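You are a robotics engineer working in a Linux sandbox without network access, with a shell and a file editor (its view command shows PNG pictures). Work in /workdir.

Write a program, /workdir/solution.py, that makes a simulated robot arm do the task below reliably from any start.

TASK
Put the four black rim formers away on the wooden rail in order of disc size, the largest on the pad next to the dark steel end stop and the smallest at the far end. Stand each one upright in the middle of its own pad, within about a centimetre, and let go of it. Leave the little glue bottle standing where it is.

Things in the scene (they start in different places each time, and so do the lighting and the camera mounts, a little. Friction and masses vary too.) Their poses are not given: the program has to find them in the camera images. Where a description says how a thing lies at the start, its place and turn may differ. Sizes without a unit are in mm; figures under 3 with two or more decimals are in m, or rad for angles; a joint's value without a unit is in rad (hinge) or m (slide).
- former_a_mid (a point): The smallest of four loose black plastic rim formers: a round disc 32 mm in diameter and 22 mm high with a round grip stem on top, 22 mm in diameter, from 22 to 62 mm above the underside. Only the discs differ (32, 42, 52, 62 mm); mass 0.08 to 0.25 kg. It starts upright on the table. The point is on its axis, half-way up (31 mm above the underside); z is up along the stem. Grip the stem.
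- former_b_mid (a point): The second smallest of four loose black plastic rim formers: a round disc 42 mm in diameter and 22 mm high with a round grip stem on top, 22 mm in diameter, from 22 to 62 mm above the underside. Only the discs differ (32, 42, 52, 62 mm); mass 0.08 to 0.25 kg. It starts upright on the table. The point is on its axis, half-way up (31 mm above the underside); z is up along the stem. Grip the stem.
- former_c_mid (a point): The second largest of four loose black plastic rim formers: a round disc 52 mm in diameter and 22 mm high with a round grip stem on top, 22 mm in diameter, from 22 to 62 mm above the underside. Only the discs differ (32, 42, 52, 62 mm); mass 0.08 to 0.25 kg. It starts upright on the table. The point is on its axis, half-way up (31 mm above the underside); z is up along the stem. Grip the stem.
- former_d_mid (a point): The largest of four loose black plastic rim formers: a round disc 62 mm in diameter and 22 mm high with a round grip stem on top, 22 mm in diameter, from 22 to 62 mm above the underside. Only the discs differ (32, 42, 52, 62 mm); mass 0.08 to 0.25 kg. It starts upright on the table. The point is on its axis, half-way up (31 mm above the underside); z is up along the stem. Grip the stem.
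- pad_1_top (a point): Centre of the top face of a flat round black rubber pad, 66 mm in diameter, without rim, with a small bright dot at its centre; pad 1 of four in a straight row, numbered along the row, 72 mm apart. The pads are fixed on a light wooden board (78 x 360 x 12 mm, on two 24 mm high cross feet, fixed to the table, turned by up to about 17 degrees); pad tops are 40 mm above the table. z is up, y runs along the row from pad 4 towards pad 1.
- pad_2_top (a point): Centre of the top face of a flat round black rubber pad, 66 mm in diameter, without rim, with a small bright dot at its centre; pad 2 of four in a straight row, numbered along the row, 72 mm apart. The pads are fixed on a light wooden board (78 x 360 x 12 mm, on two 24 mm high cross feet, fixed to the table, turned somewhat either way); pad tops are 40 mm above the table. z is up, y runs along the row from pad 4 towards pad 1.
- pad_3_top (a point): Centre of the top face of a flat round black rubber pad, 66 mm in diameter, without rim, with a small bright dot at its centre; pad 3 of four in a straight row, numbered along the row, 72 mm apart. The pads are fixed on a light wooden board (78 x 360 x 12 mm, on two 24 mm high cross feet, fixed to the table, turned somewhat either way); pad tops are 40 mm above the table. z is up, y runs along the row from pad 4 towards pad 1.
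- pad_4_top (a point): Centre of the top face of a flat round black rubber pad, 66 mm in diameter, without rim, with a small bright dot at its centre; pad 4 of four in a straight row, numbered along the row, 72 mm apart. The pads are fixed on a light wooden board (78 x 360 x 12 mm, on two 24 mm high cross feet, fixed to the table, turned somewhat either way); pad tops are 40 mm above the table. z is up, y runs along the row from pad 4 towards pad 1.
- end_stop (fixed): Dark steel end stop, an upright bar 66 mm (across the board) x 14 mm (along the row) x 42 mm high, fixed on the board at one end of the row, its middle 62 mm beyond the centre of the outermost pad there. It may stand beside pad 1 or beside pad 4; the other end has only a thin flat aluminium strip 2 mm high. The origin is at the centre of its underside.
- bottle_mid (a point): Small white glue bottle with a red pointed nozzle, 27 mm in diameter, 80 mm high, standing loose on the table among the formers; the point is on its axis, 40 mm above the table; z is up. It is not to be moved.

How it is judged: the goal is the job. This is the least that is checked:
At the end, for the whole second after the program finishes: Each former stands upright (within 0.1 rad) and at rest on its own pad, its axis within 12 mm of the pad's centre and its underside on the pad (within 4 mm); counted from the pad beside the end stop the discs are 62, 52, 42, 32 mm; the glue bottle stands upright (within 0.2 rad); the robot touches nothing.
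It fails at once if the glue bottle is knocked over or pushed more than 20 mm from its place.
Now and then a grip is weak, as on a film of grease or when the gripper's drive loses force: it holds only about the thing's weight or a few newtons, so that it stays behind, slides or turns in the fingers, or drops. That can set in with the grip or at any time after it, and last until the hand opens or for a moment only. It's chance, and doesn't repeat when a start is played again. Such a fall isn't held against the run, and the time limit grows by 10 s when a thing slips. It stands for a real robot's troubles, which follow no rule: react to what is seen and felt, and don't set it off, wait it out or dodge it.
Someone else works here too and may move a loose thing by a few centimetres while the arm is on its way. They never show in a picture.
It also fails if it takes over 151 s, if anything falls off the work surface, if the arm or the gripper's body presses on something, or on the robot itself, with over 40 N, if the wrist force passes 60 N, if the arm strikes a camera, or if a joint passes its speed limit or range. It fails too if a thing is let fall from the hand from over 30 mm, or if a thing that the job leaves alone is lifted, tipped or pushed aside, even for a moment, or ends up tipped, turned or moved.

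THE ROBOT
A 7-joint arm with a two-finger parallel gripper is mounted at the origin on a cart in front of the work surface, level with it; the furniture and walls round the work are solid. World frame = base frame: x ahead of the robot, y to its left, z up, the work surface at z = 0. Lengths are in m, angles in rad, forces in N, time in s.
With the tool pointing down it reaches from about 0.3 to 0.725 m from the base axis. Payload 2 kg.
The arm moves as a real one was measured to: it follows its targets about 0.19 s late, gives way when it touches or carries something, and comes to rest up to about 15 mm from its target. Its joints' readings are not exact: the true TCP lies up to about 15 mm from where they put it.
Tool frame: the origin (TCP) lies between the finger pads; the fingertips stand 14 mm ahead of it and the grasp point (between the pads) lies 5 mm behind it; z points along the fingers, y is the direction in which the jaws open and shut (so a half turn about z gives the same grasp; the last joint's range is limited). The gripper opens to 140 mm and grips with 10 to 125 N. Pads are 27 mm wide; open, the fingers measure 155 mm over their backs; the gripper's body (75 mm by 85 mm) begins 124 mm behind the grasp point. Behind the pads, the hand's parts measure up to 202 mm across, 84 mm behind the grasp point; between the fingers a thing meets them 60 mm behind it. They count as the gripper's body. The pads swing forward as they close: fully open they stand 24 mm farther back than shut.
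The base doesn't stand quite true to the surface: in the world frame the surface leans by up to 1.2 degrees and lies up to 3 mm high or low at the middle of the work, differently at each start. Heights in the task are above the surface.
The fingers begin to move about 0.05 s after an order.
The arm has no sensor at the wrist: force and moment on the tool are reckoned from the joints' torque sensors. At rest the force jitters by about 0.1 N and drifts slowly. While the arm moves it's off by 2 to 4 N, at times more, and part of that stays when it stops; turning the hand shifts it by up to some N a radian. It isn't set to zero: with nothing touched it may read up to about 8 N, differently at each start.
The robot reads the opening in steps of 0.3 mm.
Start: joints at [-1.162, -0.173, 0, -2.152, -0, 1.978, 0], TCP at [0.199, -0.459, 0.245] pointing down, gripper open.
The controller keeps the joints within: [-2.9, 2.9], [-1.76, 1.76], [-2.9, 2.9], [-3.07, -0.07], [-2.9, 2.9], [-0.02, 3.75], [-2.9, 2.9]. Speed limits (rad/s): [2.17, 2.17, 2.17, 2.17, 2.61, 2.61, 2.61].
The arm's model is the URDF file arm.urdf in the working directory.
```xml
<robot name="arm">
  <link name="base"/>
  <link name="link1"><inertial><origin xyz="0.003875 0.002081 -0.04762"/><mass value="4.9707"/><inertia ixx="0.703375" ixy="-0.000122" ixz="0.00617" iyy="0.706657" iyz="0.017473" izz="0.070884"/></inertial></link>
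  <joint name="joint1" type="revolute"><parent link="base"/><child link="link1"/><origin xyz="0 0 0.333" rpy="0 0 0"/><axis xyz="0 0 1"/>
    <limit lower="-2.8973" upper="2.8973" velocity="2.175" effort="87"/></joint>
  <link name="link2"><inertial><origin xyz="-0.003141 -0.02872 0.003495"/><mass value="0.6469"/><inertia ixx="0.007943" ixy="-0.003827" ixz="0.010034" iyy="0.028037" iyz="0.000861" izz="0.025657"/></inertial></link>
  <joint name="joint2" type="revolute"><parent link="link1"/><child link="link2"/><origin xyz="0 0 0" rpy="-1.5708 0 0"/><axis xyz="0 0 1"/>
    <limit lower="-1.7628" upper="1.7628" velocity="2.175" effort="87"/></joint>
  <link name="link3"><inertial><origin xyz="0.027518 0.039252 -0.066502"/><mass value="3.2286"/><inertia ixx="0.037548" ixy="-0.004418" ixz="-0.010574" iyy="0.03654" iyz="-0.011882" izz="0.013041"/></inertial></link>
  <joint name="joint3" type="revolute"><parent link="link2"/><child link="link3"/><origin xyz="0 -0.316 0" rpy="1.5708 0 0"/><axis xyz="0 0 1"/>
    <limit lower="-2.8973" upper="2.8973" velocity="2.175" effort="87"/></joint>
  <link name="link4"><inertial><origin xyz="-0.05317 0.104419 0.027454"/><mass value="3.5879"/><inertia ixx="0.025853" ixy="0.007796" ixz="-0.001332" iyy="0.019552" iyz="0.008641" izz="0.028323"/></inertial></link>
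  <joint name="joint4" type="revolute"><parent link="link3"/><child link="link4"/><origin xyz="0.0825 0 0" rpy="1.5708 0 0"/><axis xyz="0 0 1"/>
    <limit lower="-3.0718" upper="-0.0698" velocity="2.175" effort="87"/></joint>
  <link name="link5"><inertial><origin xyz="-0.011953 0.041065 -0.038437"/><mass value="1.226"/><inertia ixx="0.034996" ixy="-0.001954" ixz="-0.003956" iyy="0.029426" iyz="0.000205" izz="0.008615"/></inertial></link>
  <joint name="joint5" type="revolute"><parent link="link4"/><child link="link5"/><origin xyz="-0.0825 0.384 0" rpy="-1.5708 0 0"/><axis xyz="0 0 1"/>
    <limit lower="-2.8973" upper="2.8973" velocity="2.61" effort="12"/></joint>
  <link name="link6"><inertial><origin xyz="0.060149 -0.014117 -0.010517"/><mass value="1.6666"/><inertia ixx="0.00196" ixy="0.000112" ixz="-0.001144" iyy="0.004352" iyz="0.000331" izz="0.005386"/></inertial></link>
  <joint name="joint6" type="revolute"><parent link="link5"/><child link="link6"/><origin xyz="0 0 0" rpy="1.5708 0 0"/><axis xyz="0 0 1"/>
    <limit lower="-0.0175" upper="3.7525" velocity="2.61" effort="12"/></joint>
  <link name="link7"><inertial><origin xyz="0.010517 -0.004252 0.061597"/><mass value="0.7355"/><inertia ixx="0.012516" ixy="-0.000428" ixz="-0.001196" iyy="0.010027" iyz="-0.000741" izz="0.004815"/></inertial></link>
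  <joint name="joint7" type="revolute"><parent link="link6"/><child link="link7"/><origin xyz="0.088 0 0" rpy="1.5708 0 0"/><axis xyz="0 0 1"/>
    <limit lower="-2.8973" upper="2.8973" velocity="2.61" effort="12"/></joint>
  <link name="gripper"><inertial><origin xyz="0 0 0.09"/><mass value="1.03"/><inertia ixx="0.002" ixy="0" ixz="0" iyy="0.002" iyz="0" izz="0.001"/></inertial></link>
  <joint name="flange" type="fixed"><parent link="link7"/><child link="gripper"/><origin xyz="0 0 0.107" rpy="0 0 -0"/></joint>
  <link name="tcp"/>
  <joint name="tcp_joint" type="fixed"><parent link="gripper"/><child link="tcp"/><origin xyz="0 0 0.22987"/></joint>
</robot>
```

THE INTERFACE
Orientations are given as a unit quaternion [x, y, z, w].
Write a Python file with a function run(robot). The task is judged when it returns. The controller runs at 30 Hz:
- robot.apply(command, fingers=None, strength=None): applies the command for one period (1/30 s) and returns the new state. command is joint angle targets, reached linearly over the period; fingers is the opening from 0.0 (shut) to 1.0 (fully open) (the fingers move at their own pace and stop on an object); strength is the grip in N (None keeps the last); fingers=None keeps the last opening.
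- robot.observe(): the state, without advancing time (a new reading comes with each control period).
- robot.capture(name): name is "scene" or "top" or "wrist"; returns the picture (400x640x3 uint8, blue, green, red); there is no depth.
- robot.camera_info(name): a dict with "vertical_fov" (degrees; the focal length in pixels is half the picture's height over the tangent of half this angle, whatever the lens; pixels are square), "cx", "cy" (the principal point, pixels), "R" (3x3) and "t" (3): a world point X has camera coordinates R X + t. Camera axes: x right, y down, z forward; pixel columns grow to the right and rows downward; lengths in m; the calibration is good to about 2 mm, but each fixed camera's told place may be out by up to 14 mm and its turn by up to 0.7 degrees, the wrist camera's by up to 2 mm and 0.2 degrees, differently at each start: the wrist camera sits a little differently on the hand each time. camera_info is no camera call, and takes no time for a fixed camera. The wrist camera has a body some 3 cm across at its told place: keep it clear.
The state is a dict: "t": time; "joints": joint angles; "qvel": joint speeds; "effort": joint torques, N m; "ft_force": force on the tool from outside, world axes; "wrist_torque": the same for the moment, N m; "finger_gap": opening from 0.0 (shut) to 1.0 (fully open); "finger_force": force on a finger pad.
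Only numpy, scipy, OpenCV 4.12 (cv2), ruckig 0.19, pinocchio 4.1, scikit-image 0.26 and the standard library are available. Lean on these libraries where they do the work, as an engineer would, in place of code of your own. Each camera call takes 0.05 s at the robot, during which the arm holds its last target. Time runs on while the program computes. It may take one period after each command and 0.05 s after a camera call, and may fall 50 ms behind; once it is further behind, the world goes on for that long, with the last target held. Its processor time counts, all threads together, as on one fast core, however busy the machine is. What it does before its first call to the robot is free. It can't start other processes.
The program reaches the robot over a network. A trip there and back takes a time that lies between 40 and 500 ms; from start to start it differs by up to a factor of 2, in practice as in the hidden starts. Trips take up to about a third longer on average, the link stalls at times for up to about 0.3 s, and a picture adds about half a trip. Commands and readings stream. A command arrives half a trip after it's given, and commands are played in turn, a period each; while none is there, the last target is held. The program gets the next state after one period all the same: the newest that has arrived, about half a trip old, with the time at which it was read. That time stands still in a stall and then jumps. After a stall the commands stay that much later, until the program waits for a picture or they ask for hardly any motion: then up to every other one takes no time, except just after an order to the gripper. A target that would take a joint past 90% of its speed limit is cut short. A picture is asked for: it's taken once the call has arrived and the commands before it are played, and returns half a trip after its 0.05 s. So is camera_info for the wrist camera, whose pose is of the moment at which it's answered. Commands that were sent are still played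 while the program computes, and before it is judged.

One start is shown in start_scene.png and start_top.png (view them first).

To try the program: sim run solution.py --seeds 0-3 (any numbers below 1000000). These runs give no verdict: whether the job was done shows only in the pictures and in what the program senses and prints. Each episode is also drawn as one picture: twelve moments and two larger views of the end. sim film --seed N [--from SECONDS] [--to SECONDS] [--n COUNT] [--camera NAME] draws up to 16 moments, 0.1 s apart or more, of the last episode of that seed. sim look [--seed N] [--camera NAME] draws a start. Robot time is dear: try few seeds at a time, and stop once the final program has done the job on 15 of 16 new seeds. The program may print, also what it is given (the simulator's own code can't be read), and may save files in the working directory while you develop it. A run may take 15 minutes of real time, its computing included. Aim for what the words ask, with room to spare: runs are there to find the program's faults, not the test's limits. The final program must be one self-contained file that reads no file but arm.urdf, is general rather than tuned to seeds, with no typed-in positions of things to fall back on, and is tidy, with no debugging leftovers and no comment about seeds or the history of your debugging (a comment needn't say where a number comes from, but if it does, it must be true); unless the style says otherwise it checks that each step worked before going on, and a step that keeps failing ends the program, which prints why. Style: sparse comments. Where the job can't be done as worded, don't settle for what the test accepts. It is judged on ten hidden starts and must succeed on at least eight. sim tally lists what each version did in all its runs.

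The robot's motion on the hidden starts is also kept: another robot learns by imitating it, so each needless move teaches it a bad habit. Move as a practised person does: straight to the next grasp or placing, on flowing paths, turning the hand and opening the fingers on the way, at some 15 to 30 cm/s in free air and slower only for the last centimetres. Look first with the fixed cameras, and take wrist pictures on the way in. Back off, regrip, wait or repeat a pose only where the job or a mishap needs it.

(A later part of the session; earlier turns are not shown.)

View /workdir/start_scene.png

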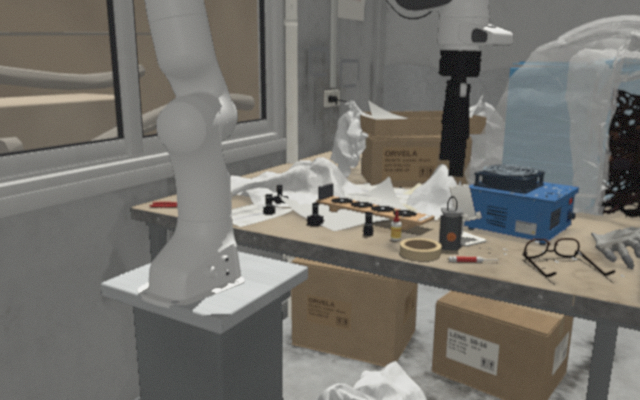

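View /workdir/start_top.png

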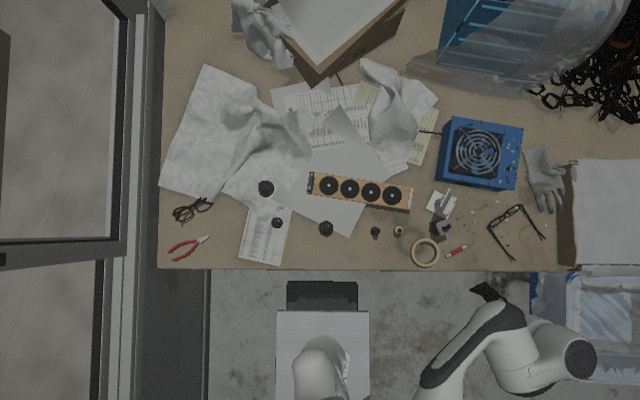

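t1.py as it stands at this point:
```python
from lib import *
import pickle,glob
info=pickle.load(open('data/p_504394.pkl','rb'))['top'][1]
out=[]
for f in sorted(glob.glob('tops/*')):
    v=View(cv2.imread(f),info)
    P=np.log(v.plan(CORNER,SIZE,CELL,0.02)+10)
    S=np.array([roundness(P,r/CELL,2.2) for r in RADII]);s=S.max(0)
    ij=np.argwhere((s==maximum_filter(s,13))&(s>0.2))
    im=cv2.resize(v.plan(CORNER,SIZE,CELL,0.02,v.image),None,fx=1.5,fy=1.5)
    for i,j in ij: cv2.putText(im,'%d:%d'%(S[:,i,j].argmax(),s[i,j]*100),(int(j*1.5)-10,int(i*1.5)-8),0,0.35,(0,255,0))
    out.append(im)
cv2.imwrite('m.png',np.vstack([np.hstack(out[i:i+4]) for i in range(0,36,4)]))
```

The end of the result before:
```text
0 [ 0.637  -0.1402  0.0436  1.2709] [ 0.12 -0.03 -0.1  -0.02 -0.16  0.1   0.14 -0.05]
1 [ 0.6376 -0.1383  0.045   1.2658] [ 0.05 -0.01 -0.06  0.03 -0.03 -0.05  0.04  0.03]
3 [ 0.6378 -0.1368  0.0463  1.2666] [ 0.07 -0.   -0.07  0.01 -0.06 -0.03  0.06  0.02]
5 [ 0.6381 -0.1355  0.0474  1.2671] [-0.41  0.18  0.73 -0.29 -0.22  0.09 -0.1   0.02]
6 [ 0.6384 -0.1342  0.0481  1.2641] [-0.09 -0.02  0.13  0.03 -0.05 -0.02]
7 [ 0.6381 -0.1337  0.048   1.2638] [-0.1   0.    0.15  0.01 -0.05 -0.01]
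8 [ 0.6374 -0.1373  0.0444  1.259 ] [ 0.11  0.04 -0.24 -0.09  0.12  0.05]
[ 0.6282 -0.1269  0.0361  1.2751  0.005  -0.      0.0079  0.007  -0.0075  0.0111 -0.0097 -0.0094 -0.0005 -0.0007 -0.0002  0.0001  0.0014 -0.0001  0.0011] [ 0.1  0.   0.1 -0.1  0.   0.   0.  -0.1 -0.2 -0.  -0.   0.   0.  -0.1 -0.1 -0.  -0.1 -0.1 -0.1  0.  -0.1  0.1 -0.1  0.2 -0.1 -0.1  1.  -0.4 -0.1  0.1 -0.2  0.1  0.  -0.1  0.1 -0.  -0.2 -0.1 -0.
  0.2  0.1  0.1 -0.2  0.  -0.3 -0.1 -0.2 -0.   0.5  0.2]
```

```bash
cd /workdir; cat > vis.py <<'E'
"""Stand the four rim formers on the rail's pads, the largest beside the end stop."""
from dataclasses import dataclass
from itertools import permutations, product

import cv2
import numpy as np
import pinocchio as pin
from scipy.interpolate import BPoly
from scipy.ndimage import map_coordinates, maximum_filter, uniform_filter1d
from scipy.optimize import least_squares, linear_sum_assignment

cv2.setNumThreads(1)

DT = 1 / 30
UP = np.array([0.0, 0.0, 1.0])
RADII = (0.031, 0.026, 0.021, 0.016)  # by size, counted from the end stop
DISC_H, FORMER_H, STEM_R = 0.022, 0.062, 0.011
PAD_R, PAD_H, PITCH = 0.033, 0.040, 0.072
STOP_OFFSET, STOP_H = 0.062, 0.078
BOTTLE_R, BOTTLE_H = 0.014, 0.080
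STROKE, TIP = 0.140, 0.014
REACH = (0.28, 0.76)
MAP_CORNER, MAP_SHAPE, MAP_CELL = np.array([0.26, -0.51]), (180, 340), 0.003


class Failure(Exception):
    pass


def unit(v):
    return v / np.maximum(np.linalg.norm(v, axis=-1, keepdims=True), 1e-9)


def heading(angle):
    return np.array([np.cos(angle), np.sin(angle), 0.0])


def flat_distance(a, b):
    return np.linalg.norm((a - b)[..., :2], axis=-1)


def circle(axis=UP, n=40):
    u = unit(np.cross(axis, [1.0, 0, 0] if abs(axis[0]) < 0.8 else [0, 1.0, 0]))
    a = np.arange(n) * 2 * np.pi / n
    return np.outer(np.cos(a), u) + np.outer(np.sin(a), np.cross(axis, u))


# ---------------------------------------------------------------- vision

class View:
    """A picture with its camera; `pose` is the camera in the world."""

    def __init__(self, image, info, pose=None):
        self.image = image
        self.f = image.shape[0] / 2 / np.tan(np.radians(info["vertical_fov"]) / 2)
        self.c = np.array([info["cx"], info["cy"]])
        self.pose = camera_pose(info) if pose is None else pose
        self.R, self.origin = self.pose.rotation.T.copy(), self.pose.translation.copy()
        self.grey = image.max(axis=2).astype(np.float32)
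        # The opening wipes out thin glints on the formers' edges.
        self.matt = cv2.morphologyEx(self.grey, cv2.MORPH_OPEN, np.ones((3, 3), np.uint8))
        self.log = np.log(self.matt + 10)
        self.clear = np.ones(self.grey.shape, np.float32)

    def project(self, points):
        p = (points - self.origin) @ self.R.T
        return self.f * p[..., :2] / np.maximum(p[..., 2:], 1e-3) + self.c

    def lift(self, pixel, z):
        ray = self.R.T @ np.append((pixel - self.c) / self.f, 1)
        return self.origin + ray * (z - self.origin[2]) / ray[2]

    def scale(self, point):
        return self.f / max(self.R[2] @ (point - self.origin), 1e-3)

    def at(self, layer, pixels):
        return map_coordinates(layer, [pixels[..., 1], pixels[..., 0]], order=1)

    def sees(self, points):
        return self.at(self.clear, self.project(np.atleast_2d(points))) > 0.5

    def hide(self, points):
        hull = cv2.convexHull(np.rint(self.project(points)).astype(np.int32))
        cv2.fillConvexPoly(self.clear, hull, 0)

    def plan(self, layer, z):
        """The layer resampled on the map grid at height z."""
        K = np.array([[self.f, 0, self.c[0]], [0, self.f, self.c[1]], [0, 0, 1]])
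        H = K @ self.R @ np.column_stack([[0, MAP_CELL, 0], [MAP_CELL, 0, 0], [*MAP_CORNER, z] - self.origin])
        return cv2.warpPerspective(layer, H, MAP_SHAPE[::-1], flags=cv2.INTER_LINEAR | cv2.WARP_INVERSE_MAP,
                                   borderMode=cv2.BORDER_REPLICATE)


def camera_pose(info):
    return pin.SE3(np.array(info["R"]), np.array(info["t"])).inverse()


@dataclass
class Rail:
    centre: np.ndarray  # at the height of the pad tops
    angle: float  # of the row, pointing away from the end stop

    def pad(self, i):
        return self.centre + np.multiply.outer((np.asarray(i) - 1.5) * PITCH, heading(self.angle))


@dataclass
class Former:
    size: int
    base: np.ndarray  # centre of the underside
    axis: np.ndarray
    score: float = 0.0


def dark_discs(plan, radius):
    """For each map cell, how much darker a disc there is than nearly all of its surroundings."""
    r, n = radius / MAP_CELL, int(radius / MAP_CELL) + 5
    kernel = (np.hypot(*np.mgrid[-n:n + 1, -n:n + 1]) < r - 1).astype(np.float32)
    padded = np.pad(cv2.blur(plan, (3, 3)), n, mode="edge")
    offsets = np.rint(circle(n=12)[:, :2] * (r + 2.2)).astype(int) + n
    around = np.sort([padded[i:i + plan.shape[0], j:j + plan.shape[1]] for i, j in offsets], axis=0)
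    return around[2] - cv2.filter2D(plan, -1, kernel / kernel.sum())


def find_rail(view):
    plan = view.plan(view.log, PAD_H)
    dot = view.plan(np.log(view.grey + 10), PAD_H)
    dot = np.clip(cv2.GaussianBlur(dot, (0, 0), 0.8) - cv2.medianBlur(dot, 5), 0, 0.3)
    pads = np.clip(dark_discs(plan, PAD_R), 0, 0.6) + cv2.dilate(dot, np.ones((2, 2), np.uint8))
    best, rail = 0.0, None
    for angle in np.pi / 2 + np.radians(np.arange(-26, 26.1, 1)):
        steps = Rail(np.zeros(3), angle).pad(range(4)) / MAP_CELL
        total = sum(cv2.warpAffine(pads, np.array([[1, 0, -j], [0, 1, -i]]), MAP_SHAPE[::-1]) for i, j, _ in steps)
        if total.max() > best:
            cell = np.array(np.unravel_index(total.argmax(), MAP_SHAPE))
            best, rail = total.max(), Rail(np.append(MAP_CORNER + cell * MAP_CELL, PAD_H), angle)
    if best < 1.6:
        return None
    # The steel stop is darker than the board beside it, the aluminium strip brighter.
    along, across = heading(rail.angle), heading(rail.angle + np.pi / 2)
    bar = np.array([a * along + b * across for a in (-0.003, 0, 0.003) for b in np.linspace(-0.025, 0.025, 11)])
    ends = [rail.centre + side * (1.5 * PITCH + STOP_OFFSET) * along + 0.015 * UP for side in (-1, 1)]
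    near, far = (view.at(view.log, view.project(end + bar)).mean() for end in ends)
    if far < near:
        rail.angle -= np.pi
    return rail


def outline(view, former):
    """Silhouette points relative to the former's base, and their outward normals in the picture."""
    ring, eye = circle(former.axis), view.origin - former.base
    parts, hulls = [], []
    for r, low, high in ((RADII[former.size], 0, DISC_H), (STEM_R, DISC_H, FORMER_H)):
        facing = ring @ eye > r
        points, normals = [], []
        for level, sign in ((low, -1), (high, 1)):
            edge = facing != (sign * (eye @ former.axis - level) > 0)
            edge &= np.arange(len(ring)) % (2 if r == STEM_R else 1) == 0
            points.append(r * ring[edge] + level * former.axis)
            normals.append(np.cross(former.axis, ring[edge]))
        ends = np.vstack([r * ring + level * former.axis for level in (low, high)])
        pixels = view.project(former.base + ends)
        length = np.linalg.norm(pixels[:len(ring)].mean(axis=0) - pixels[len(ring):].mean(axis=0))
        count = int(length / (0.004 * view.scale(former.base)))
        for side in ring[facing != np.roll(facing, 1)]:
            points.append(r * side + np.outer(np.linspace(low, high, count + 2)[1:-1], former.axis))
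            normals.append(np.tile(former.axis, (count, 1)))
        parts.append((np.vstack(points), np.vstack(normals), pixels.mean(axis=0)))
        hulls.append(cv2.convexHull(pixels.astype(np.float32)))
    result = []
    for (points, tangents, middle), other in zip(parts, hulls[::-1]):
        pixels = view.project(former.base + points)
        normals = unit(view.project(former.base + points + 1e-4 * tangents) - pixels)[:, ::-1] * [1, -1]
        normals *= np.sign(((pixels - middle) * normals).sum(axis=1, keepdims=True))
        outside = np.array([cv2.pointPolygonTest(other, tuple(p), True) < -0.5 for p in pixels.tolist()], bool)
        result.append((points[outside], normals[outside]))
    return np.vstack([r[0] for r in result]), np.vstack([r[1] for r in result])


def match(view, former, reach):
    """Slide the silhouette up to `reach` m over the picture; returns the former at its best place."""
    points, normals = outline(view, former)
    pixels, scale = view.project(former.base + points), view.scale(former.base)
    n, step = int(reach * scale) + 1, max(1.2, 0.0022 * scale)

    def patches(layer, centres):
        return np.array([cv2.getRectSubPix(layer, (2 * n + 1, 2 * n + 1), tuple(c)) for c in centres.tolist()])

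    clear = np.pad(view.clear[1:-1, 1:-1], 1)
    inner, outer = patches(view.log, pixels - step * normals), patches(view.log, pixels + step * normals)
    seen = patches(clear, pixels + step * normals)
    edge = np.clip((outer - inner) / 0.45, -0.3, 1)
    score = (edge * seen).sum(axis=0) / np.maximum(0.7 * seen.sum(axis=0) + 0.3 * len(points), 1)
    score[np.hypot(*np.mgrid[-n:n + 1, -n:n + 1]) > n] = -1
    shift = np.array(np.unravel_index(score.argmax(), score.shape))[::-1] - n
    middle = former.base + DISC_H * former.axis
    moved = view.lift(view.project(middle) + shift, middle[2]) - middle
    return Former(former.size, former.base + moved, former.axis, float(score.max()))


def edge_offsets(view, pixels, normals, reach, contrast):
    """Distance along each normal to the strongest dark-to-bright step, and whether there is one."""
    steps = np.arange(-reach - 1.5, reach + 1.6, 0.25)
    rays = pixels[:, None] + steps[:, None] * normals[:, None]
    log, grey = view.at(view.log, rays), view.at(view.matt, rays)
    rise = log[:, 12:] - log[:, :-12]
    rows, k = np.arange(len(pixels))[:, None], rise.argmax(axis=1)
    window = np.minimum(k[:, None] + np.arange(15), len(steps) - 1)
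    slope = np.maximum(np.diff(grey[rows, window], axis=1), 0) ** 2 + 1e-6
    offsets = (slope * (steps[window[:, 1:]] - 0.125)).sum(axis=1) / slope.sum(axis=1)
    return offsets, (rise.max(axis=1) > contrast) & (view.at(view.clear, rays).min(axis=1) > 0.5)


def refine(view, former, spread, contrast=0.25):
    """Fit the base to the picture's edges, within `spread` (x, y, z) of where it is thought to be."""
    base, support = former.base, 0.0
    for reach in (3, 2, 1.5):
        points, normals = outline(view, Former(former.size, base, former.axis))
        pixels = view.project(base + points)
        offsets, good = edge_offsets(view, pixels, normals, reach, contrast)
        if good.sum() < 8:
            return Former(former.size, former.base, former.axis, 0.0)
        edges = pixels + offsets[:, None] * normals

        def misfit(b):
            return ((view.project(b + points) - edges) * normals).sum(axis=1)[good]

        base = least_squares(lambda b: np.append(misfit(b), 0.7 * (b - former.base) / spread), base,
                             loss="cauchy", f_scale=0.6, x_scale=1e-3, max_nfev=8).x
        support = (np.abs(misfit(base)) < 0.9).sum() / len(points)
    return Former(former.size, base, former.axis, support)


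def red_spots(view):
    """Small compact red spots, such as the bottle's nozzle, at the nozzle's height."""
    b, g, r = cv2.split(view.image.astype(np.float32))
    red = (r > 1.7 * np.maximum(g, b) + 8).astype(np.uint8)
    _, _, stats, centres = cv2.connectedComponentsWithStats(red)
    spots = [(view.lift(c, BOTTLE_H - 0.012), max(s[2:4]), s[4]) for s, c in zip(stats[1:], centres[1:])]
    return [p * [1, 1, 0] for p, extent, area in spots
            if extent < 0.035 * view.scale(p) and area > (0.004 * view.scale(p)) ** 2]


def find_formers(view, rail, sizes):
    """The best dark blob for each of the sizes, and the places of the other dark things."""
    plan = view.plan(view.log, DISC_H)
    blobs = np.max([dark_discs(plan, r) for r in RADII], axis=0)
    cells = np.argwhere((blobs == maximum_filter(blobs, 13)) & (blobs > 0.3))
    places = [np.append(MAP_CORNER + cell * MAP_CELL, 0.0) for cell in sorted(cells, key=lambda c: -blobs[tuple(c)])]
    board = rail.pad(np.linspace(-0.7, 3.7, 23))
    places = [p for p in places if REACH[0] < np.hypot(*p[:2]) < REACH[1] and flat_distance(board, p).min() > 0.055]
    table = [[match(view, Former(size, p, UP), 0.008) for p in places[:14]] for size in sizes]
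    return table, places
E
cat > t1.py <<'E'
from vis import *
import pickle,glob,time
info=pickle.load(open('data/p_504394.pkl','rb'))['top'][1]
out=[]
for f in sorted(glob.glob('tops/*')):
    t0=time.process_time();v=View(cv2.imread(f),info);rail=find_rail(v);t1=time.process_time()
    T,pl=find_formers(v,rail,range(4));S=np.array([[c.score for c in r] for r in T])
    a,b=linear_sum_assignment(-S);rest=np.delete(S,b,1)
    print(f,S[a,b].round(2),S[:,b].argmax(0),rest.max().round(2),round(t1-t0,2),round(time.process_time()-t1,2),len(red_spots(v)))
    im=cv2.resize(v.image[110:290,180:480],None,fx=1.6,fy=1.6);P=lambda p:tuple(((v.project(p)-[180,110])*1.6).astype(int))
    for i,j in zip(a,b): cv2.putText(im,str(i),P(T[i][j].base+[.03,0,0]),0,.5,(0,255,0),2)
    for i in range(4): cv2.circle(im,P(rail.pad(i)),4,(0,0,255) if i==0 else (0,255,0))
    for p in red_spots(v): cv2.circle(im,P(p+UP*.068),9,(255,0,0))
    out.append(im)
out+=[out[0]*0]*2
cv2.imwrite('m.png',np.vstack([np.hstack(out[i:i+4]) for i in range(0,20,4)]));cv2.imwrite('m2.png',np.vstack([np.hstack(out[i:i+4]) for i in range(20,40,4)]))
E
python t1.py
```

View /workdir/m.png

View /workdir/m2.png

```text
tops/t10.png [0.93 0.98 0.99 0.99] [1 2 2 3] 0.66 0.26 0.28 22
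tops/t11.png [1. 1. 1. 1.] [0 1 2 3] 0.74 0.23 0.29 29
tops/t12.png [0.92 0.91 0.98 0.99] [1 2 2 3] 0.75 0.25 0.32 25
tops/t13.png [0.99 0.69 0.98 1.  ] [0 1 2 3] 0.89 0.21 0.22 5
tops/t14.png [0.95 1.   1.   1.  ] [0 1 2 3] 0.73 0.21 0.27 20
tops/t15.png [0.86 1.   1.   0.97] [0 1 2 3] 0.59 0.21 0.26 14
tops/t16.png [0.99 1.   0.98 1.  ] [1 1 3 3] 0.73 0.19 0.26 23
tops/t17.png [1. 1. 1. 1.] [0 1 2 3] 0.64 0.22 0.22 17
tops/t18.png [1. 1. 1. 1.] [0 1 2 3] 0.62 0.21 0.32 20
tops/t19.png [0.71 1.   1.   1.  ] [1 2 2 3] 0.69 0.22 0.31 23
tops/t20.png [0.99 0.8  1.   0.99] [1 2 2 3] 0.67 0.19 0.2 8
tops/t21.png [0.97 1.   0.99 0.98] [1 1 2 3] 0.69 0.21 0.3 25
tops/t22.png [0.99 1.   1.   0.94] [0 1 2 3] 0.69 0.21 0.25 24
tops/t23.png [0.54 0.93 1.   0.96] [3 2 3 3] 0.82 0.19 0.27 28
tops/t24.png [1.   0.93 1.   0.94] [0 2 2 3] 0.75 0.2 0.33 14
tops/t25.png [0.87 0.96 0.63 0.96] [0 1 2 3] 0.72 0.19 0.22 1
tops/t26.png [0.63 0.97 1.   0.99] [3 2 2 3] 0.74 0.17 0.3 4
tops/t27.png [0.47 1.   1.   1.  ] [1 1 3 3] 0.72 0.23 0.33 19
tops/t28.png [1.   0.92 0.99 1.  ] [0 2 2 3] 0.8 0.2 0.3 25
tops/t29.png [1.   1.   0.98 1.  ] [1 1 2 3] 0.67 0.18 0.24 21
tops/t30.png [1.   1.   0.96 1.  ] [0 1 3 3] 0.72 0.22 0.29 29
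tops/t31.png [0.89 0.96 1.   1.  ] [1 1 2 3] 0.79 0.21 0.33 11
tops/t32.png [1. 1. 1. 1.] [0 1 3 3] 0.71 0.26 0.34 25
tops/t33.png [1.   1.   0.86 1.  ] [1 1 3 3] 0.69 0.23 0.33 25
tops/t34.png [1.   0.62 1.   1.  ] [0 1 1 3] 0.53 0.22 0.22 9
tops/t35.png [0.57 1.   1.   1.  ] [0 1 2 3] 0.73 0.2 0.23 11
tops/t36.png [0.93 0.67 0.95 1.  ] [1 1 2 3] 0.97 0.22 0.27 8
tops/t37.png [0.98 1.   1.   0.99] [0 1 3 3] 0.64 0.2 0.26 21
tops/t38.png [1.   0.99 0.62 0.98] [0 1 2 3] 0.68 0.2 0.21 3
tops/t39.png [1.   0.99 0.91 1.  ] [0 1 3 3] 0.6 0.18 0.27 20
tops/u1.png [0.99 0.98 0.99 0.96] [1 2 3 3] 0.76 0.19 0.21 27
tops/u2.png [0.96 0.65 0.95 1.  ] [1 1 2 3] 0.9 0.22 0.34 22
tops/u4.png [1. 1. 1. 1.] [0 1 2 3] 0.66 0.19 0.25 23
tops/u5.png [0.8  1.   0.99 1.  ] [1 1 2 3] 0.73 0.18 0.23 34
tops/u6.png [1.   1.   0.54 0.99] [0 1 3 3] 0.62 0.2 0.23 14
tops/u7.png [1.   1.   0.99 1.  ] [0 1 3 3] 0.76 0.19 0.26 21
tops/u8.png [1.   0.99 1.   0.99] [0 2 2 3] 0.7 0.18 0.29 27
tops/u9.png [0.87 1.   1.   1.  ] [0 2 2 3] 0.95 0.22 0.25 25
```

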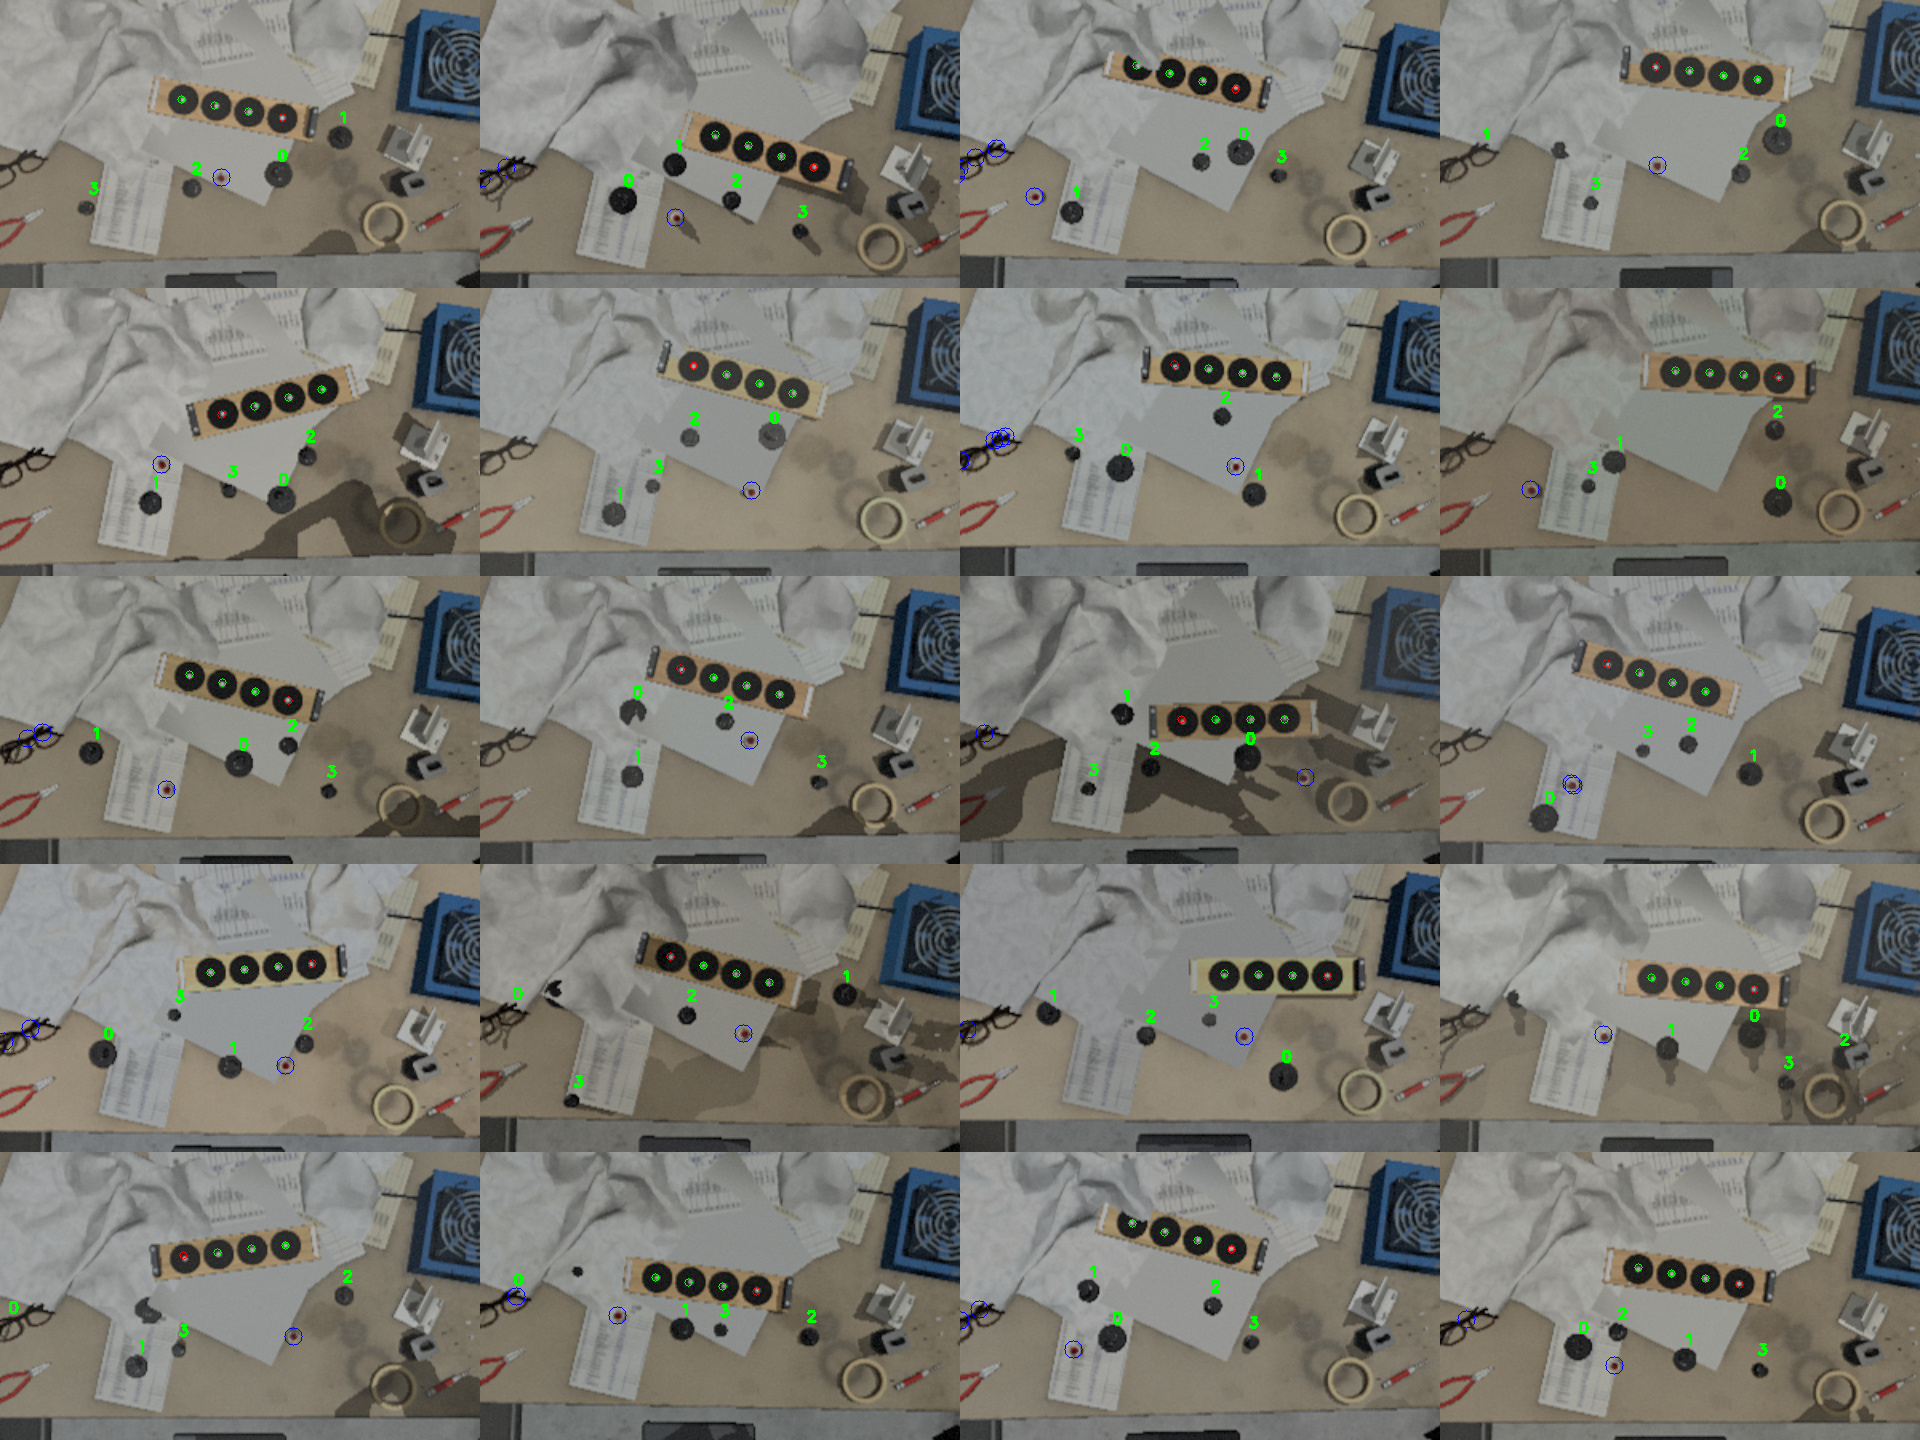

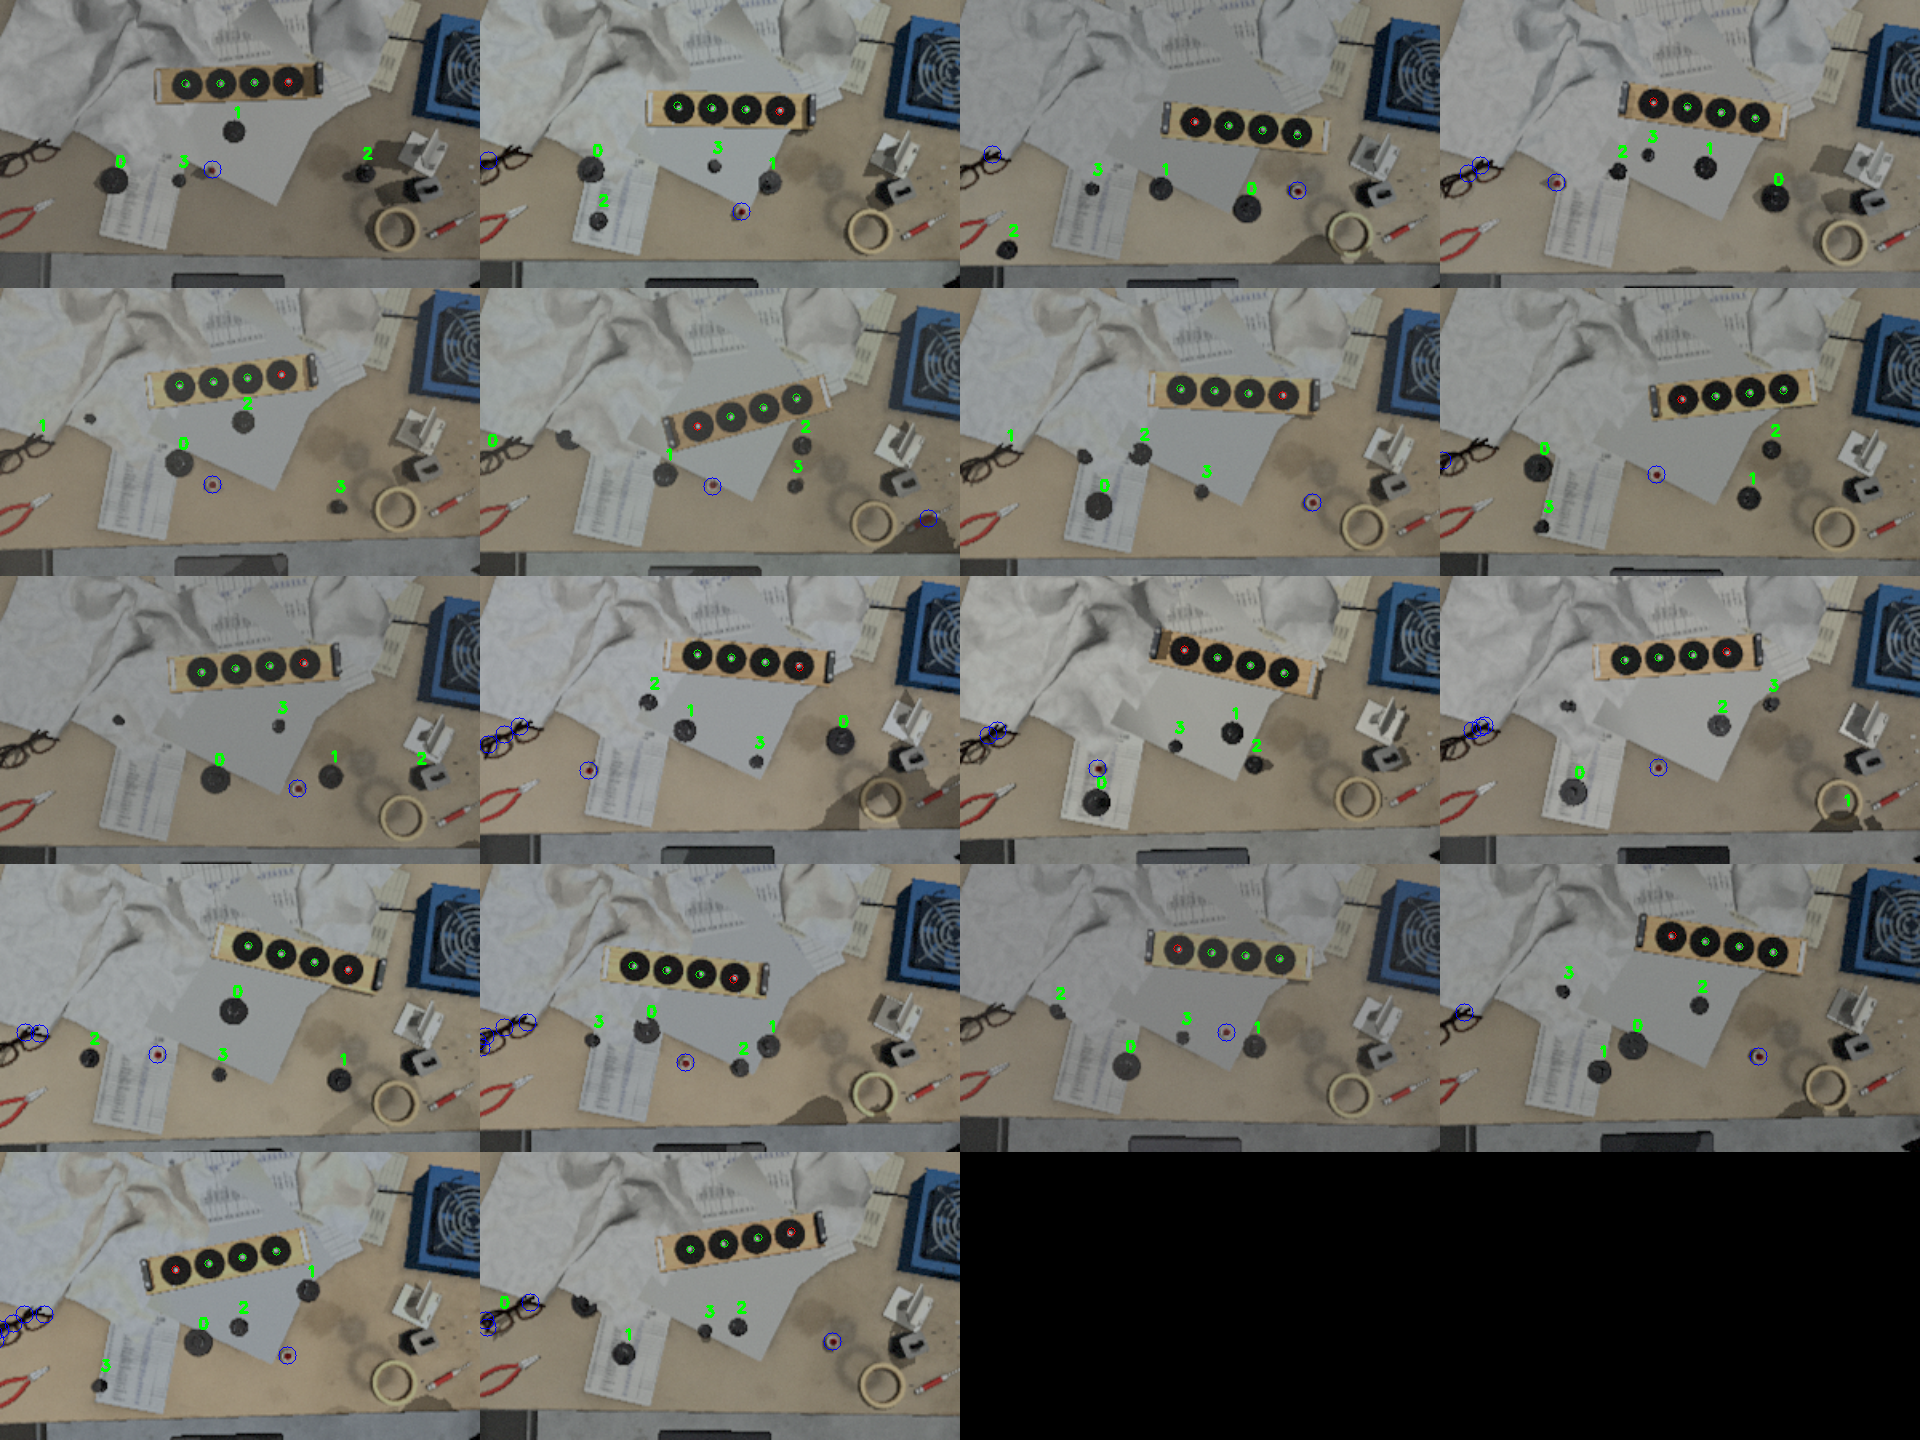

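```bash
cd /workdir; python - <<'E'
s=open('vis.py').read()
a=s.index("    edge = np.clip((outer - inner)");b=s.index("    score[np.hypot")
s=s[:a]+'''    stem = patches(view.log, view.project(former.base + np.outer([0.045, 0.053, FORMER_H], former.axis))).mean(axis=0)
    # A stretch of outline that is bright on both sides may just be covered; one that is dark outside is wrong.
    edge = np.clip((outer - np.maximum(inner, stem)) / 0.45, 0, 1) - np.clip(1 - (outer - stem) / 0.25, 0, 1)
    score = (edge * seen).sum(axis=0) / (0.7 * seen.sum(axis=0) + 0.3 * len(points))
'''+s[b:]
s=s.replace("support = (np.abs(misfit(base)) < 0.9).sum() / len(points)","""visible = max(view.sees(base + points).sum(), 0.6 * len(points))
        support = np.exp(-(misfit(base) / (0.4 + 0.0005 * view.scale(base))) ** 2).sum() / visible""")
a=s.index("def find_formers")
s=s[:a]+'''def isolation(view, place):
    """Near 1 for a dark spot ringed by even brightness, near 0 where the dark runs on."""
    middle = place + DISC_H * UP
    dark = np.percentile(view.at(view.log, view.project(middle + 0.008 * circle(n=12))), 30)
    rings = view.at(np.log(view.grey + 10), view.project(middle + np.multiply.outer([0.03, 0.038, 0.046], circle(n=90))))
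    return np.clip(((rings.min(axis=1) - dark) / np.maximum(np.median(rings, axis=1) - dark, 0.4)).max(), 0, 1)


def find_formers(view, rail, sizes):
    """A former for each of the sizes, and the places of the other dark things."""
    plan = view.plan(view.log, DISC_H)
    blobs = np.max([dark_discs(plan, r) for r in RADII], axis=0)
    cells = np.argwhere((blobs == maximum_filter(blobs, 13)) & (blobs > 0.3))
    places = [np.append(MAP_CORNER + cell * MAP_CELL, 0.0) for cell in sorted(cells, key=lambda c: -blobs[tuple(c)])]
    board = rail.pad(np.linspace(-0.7, 3.7, 23))
    places = [p for p in places if REACH[0] < np.hypot(*p[:2]) < REACH[1] and flat_distance(board, p).min() > 0.055]
    fits = [[match(view, Former(size, p, UP), 0.012) for size in range(4)] for p in places[:12]]
    merit = np.array([(max(f.score for f in row) , isolation(view, p)) for row, p in zip(fits, places)])
    order = np.argsort(-merit.sum(1))[:len(sizes)]
    table = [[refine(view, fits[i][size], [0.01, 0.01, 1e-4], 0.15) for i in order] for size in sizes]
    return table, merit[np.argsort(-merit.sum(1))]
'''
open('vis.py','w').write(s)
s=open('t1.py').read()
s=s.replace("linear_sum_assignment(-S);rest=np.delete(S,b,1)","linear_sum_assignment(-S**4)").replace("rest.max().round(2)","pl[3].round(2),pl[4].round(2),(pl[3].sum()-pl[4].sum()).round(2),np.sort(S,0)[-2,b].round(2)")
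open('t1.py','w').write(s)
E
python t1.py
```

```text
tops/t10.png [0.29 0.46 0.66 0.54] [3 1 2 3] [0.95 0.8 ] [0.43 0.18] 1.15 [0.31 0.4  0.31 0.32] 0.28 0.73 22
tops/t11.png [0.29 0.37 0.48 0.77] [3 1 2 3] [1.   0.64] [0.44 0.81] 0.39 [0.31 0.34 0.35 0.3 ] 0.19 0.89 29
tops/t12.png [0.13 0.46 0.46 0.63] [2 1 2 3] [0.99 0.77] [0.73 0.05] 0.99 [0.32 0.38 0.44 0.29] 0.22 0.9 25
tops/t13.png [0.72 0.19 0.62 0.55] [0 3 2 3] [0.86 0.68] [0.64 0.04] 0.87 [0.35 0.29 0.5  0.25] 0.23 0.8 5
tops/t14.png [0.55 0.38 0.46 0.7 ] [0 1 3 3] [0.95 0.56] [0.66 0.11] 0.74 [0.35 0.35 0.46 0.29] 0.23 0.9 20
tops/t15.png [0.33 0.43 0.54 0.57] [3 1 2 3] [0.85 0.8 ] [0.28 0.37] 1.0 [0.34 0.36 0.36 0.22] 0.2 0.9 14
tops/t16.png [0.27 0.47 0.32 0.61] [1 1 3 3] [1.   0.88] [0.58 0.29] 1.02 [0.33 0.33 0.32 0.33] 0.21 0.9 23
tops/t17.png [0.46 0.55 0.5  0.63] [0 1 2 3] [1.   0.72] [0.57 0.76] 0.39 [0.32 0.31 0.43 0.22] 0.22 0.89 17
tops/t18.png [0.43 0.09 0.42 0.6 ] [0 3 2 3] [1.   0.74] [0.5  0.71] 0.53 [0.32 0.25 0.36 0.3 ] 0.23 0.96 20
tops/t19.png [0.23 0.52 0.39 0.55] [3 1 3 3] [0.86 0.91] [0.49 0.97] 0.3 [0.31 0.46 0.39 0.23] 0.2 0.92 23
tops/t20.png [0.4  0.27 0.67 0.54] [0 2 2 3] [1.   0.54] [0.54 0.29] 0.7 [0.38 0.33 0.37 0.33] 0.22 0.95 8
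tops/t21.png [0.37 0.6  0.34 0.4 ] [0 1 3 3] [0.98 0.7 ] [0.41 0.61] 0.67 [0.33 0.43 0.34 0.19] 0.19 0.83 25
tops/t22.png [0.42 0.58 0.14 0.52] [0 1 3 3] [1.   0.85] [0.71 0.  ] 1.14 [0.35 0.33 0.14 0.38] 0.22 0.93 24
tops/t23.png [0.33 0.21 0.49 0.45] [0 2 2 3] [0.69 0.53] [0.7  0.46] 0.06 [0.33 0.34 0.36 0.24] 0.24 0.95 28
tops/t24.png [0.5  0.42 0.55 0.48] [0 2 2 3] [0.94 0.88] [0.33 0.53] 0.96 [0.44 0.42 0.33 0.23] 0.2 0.93 14
tops/t25.png [0.45 0.48 0.25 0.6 ] [0 1 3 3] [0.63 0.59] [0.47 0.16] 0.59 [0.29 0.34 0.25 0.27] 0.22 0.95 1
tops/t26.png [0.29 0.35 0.54 0.63] [2 3 2 3] [0.74 0.85] [0.69 0.09] 0.81 [0.37 0.35 0.46 0.29] 0.17 0.89 4
tops/t27.png [0.08 0.55 0.19 0.46] [3 1 3 3] [0.46 0.95] [0.57 0.28] 0.57 [0.16 0.36 0.19 0.36] 0.2 0.93 19
tops/t28.png [0.33 0.19 0.54 0.63] [3 3 2 3] [1.   0.87] [0.53 0.78] 0.55 [0.33 0.31 0.44 0.3 ] 0.21 1.0 25
tops/t29.png [0.28 0.46 0.35 0.72] [1 1 3 3] [0.98 0.8 ] [0.62 0.12] 1.05 [0.42 0.31 0.35 0.33] 0.17 0.92 21
tops/t30.png [0.48 0.31 0.47 0.42] [0 2 2 3] [0.88 0.67] [0.49 0.12] 0.94 [0.32 0.31 0.38 0.21] 0.24 0.97 29
tops/t31.png [0.4  0.56 0.22 0.59] [1 1 3 3] [1.   0.82] [0.74 0.91] 0.18 [0.4  0.54 0.22 0.37] 0.2 0.93 11
tops/t32.png [0.5  0.57 0.27 0.56] [0 1 3 3] [1.   0.84] [0.43 0.46] 0.95 [0.43 0.31 0.27 0.45] 0.19 0.99 25
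tops/t33.png [0.48 0.32 0.19 0.52] [0 1 3 3] [1.   0.88] [0.45 0.57] 0.86 [0.37 0.32 0.19 0.3 ] 0.23 0.96 25
tops/t34.png [0.53 0.34 0.15 0.73] [0 3 3 3] [0.47 0.86] [0.62 0.  ] 0.71 [0.32 0.34 0.15 0.27] 0.19 0.78 9
tops/t35.png [0.28 0.74 0.54 0.72] [3 1 2 3] [0.73 0.75] [0.58 0.07] 0.82 [0.45 0.33 0.43 0.34] 0.2 0.82 11
tops/t36.png [0.11 0.39 0.45 0.82] [3 1 2 3] [0.97 0.79] [0.27 0.49] 1.01 [0.31 0.36 0.38 0.26] 0.22 0.91 8
tops/t37.png [0.42 0.33 0.38 0.46] [0 3 3 3] [0.98 0.91] [0.64 0.08] 1.18 [0.35 0.33 0.38 0.3 ] 0.21 0.97 21
tops/t38.png [0.78 0.49 0.11 0.5 ] [0 1 3 3] [0.54 0.95] [0.44 0.22] 0.83 [0.33 0.36 0.11 0.24] 0.23 0.83 3
tops/t39.png [0.51 0.14 0.34 0.64] [0 3 2 3] [0.99 0.85] [0.49 0.76] 0.6 [0.37 0.2  0.31 0.42] 0.25 0.96 20
tops/u1.png [0.08 0.29 0.52 0.46] [3 2 2 3] [0.96 0.81] [0.57 0.8 ] 0.4 [0.22 0.34 0.46 0.38] 0.22 0.96 27
tops/u2.png [0.31 0.38 0.24 0.7 ] [3 3 3 3] [0.96 0.83] [0.7 0. ] 1.09 [0.35 0.38 0.24 0.35] 0.17 0.96 22
tops/u4.png [0.41 0.41 0.52 0.76] [0 1 2 3] [1.   0.84] [0.34 0.67] 0.83 [0.38 0.34 0.46 0.29] 0.21 0.87 23
tops/u5.png [0.17 0.52 0.44 0.49] [1 1 2 3] [0.9  0.86] [0.31 0.61] 0.85 [0.36 0.37 0.37 0.25] 0.2 0.98 34
tops/u6.png [0.42 0.44 0.18 0.54] [0 1 3 3] [0.91 0.87] [0.38 0.34] 1.05 [0.34 0.38 0.18 0.29] 0.2 0.83 14
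tops/u7.png [0.85 0.54 0.34 0.44] [0 1 3 3] [1.   0.84] [0.7  0.92] 0.21 [0.3  0.42 0.34 0.17] 0.21 0.89 21
tops/u8.png [0.64 0.31 0.43 0.45] [0 3 2 3] [1.   0.83] [0.53 0.76] 0.55 [0.36 0.31 0.31 0.27] 0.22 0.93 27
tops/u9.png [0.29 0.39 0.36 0.76] [3 3 2 3] [0.91 0.9 ] [0.59 0.33] 0.89 [0.3  0.42 0.32 0.3 ] 0.17 0.81 25
```

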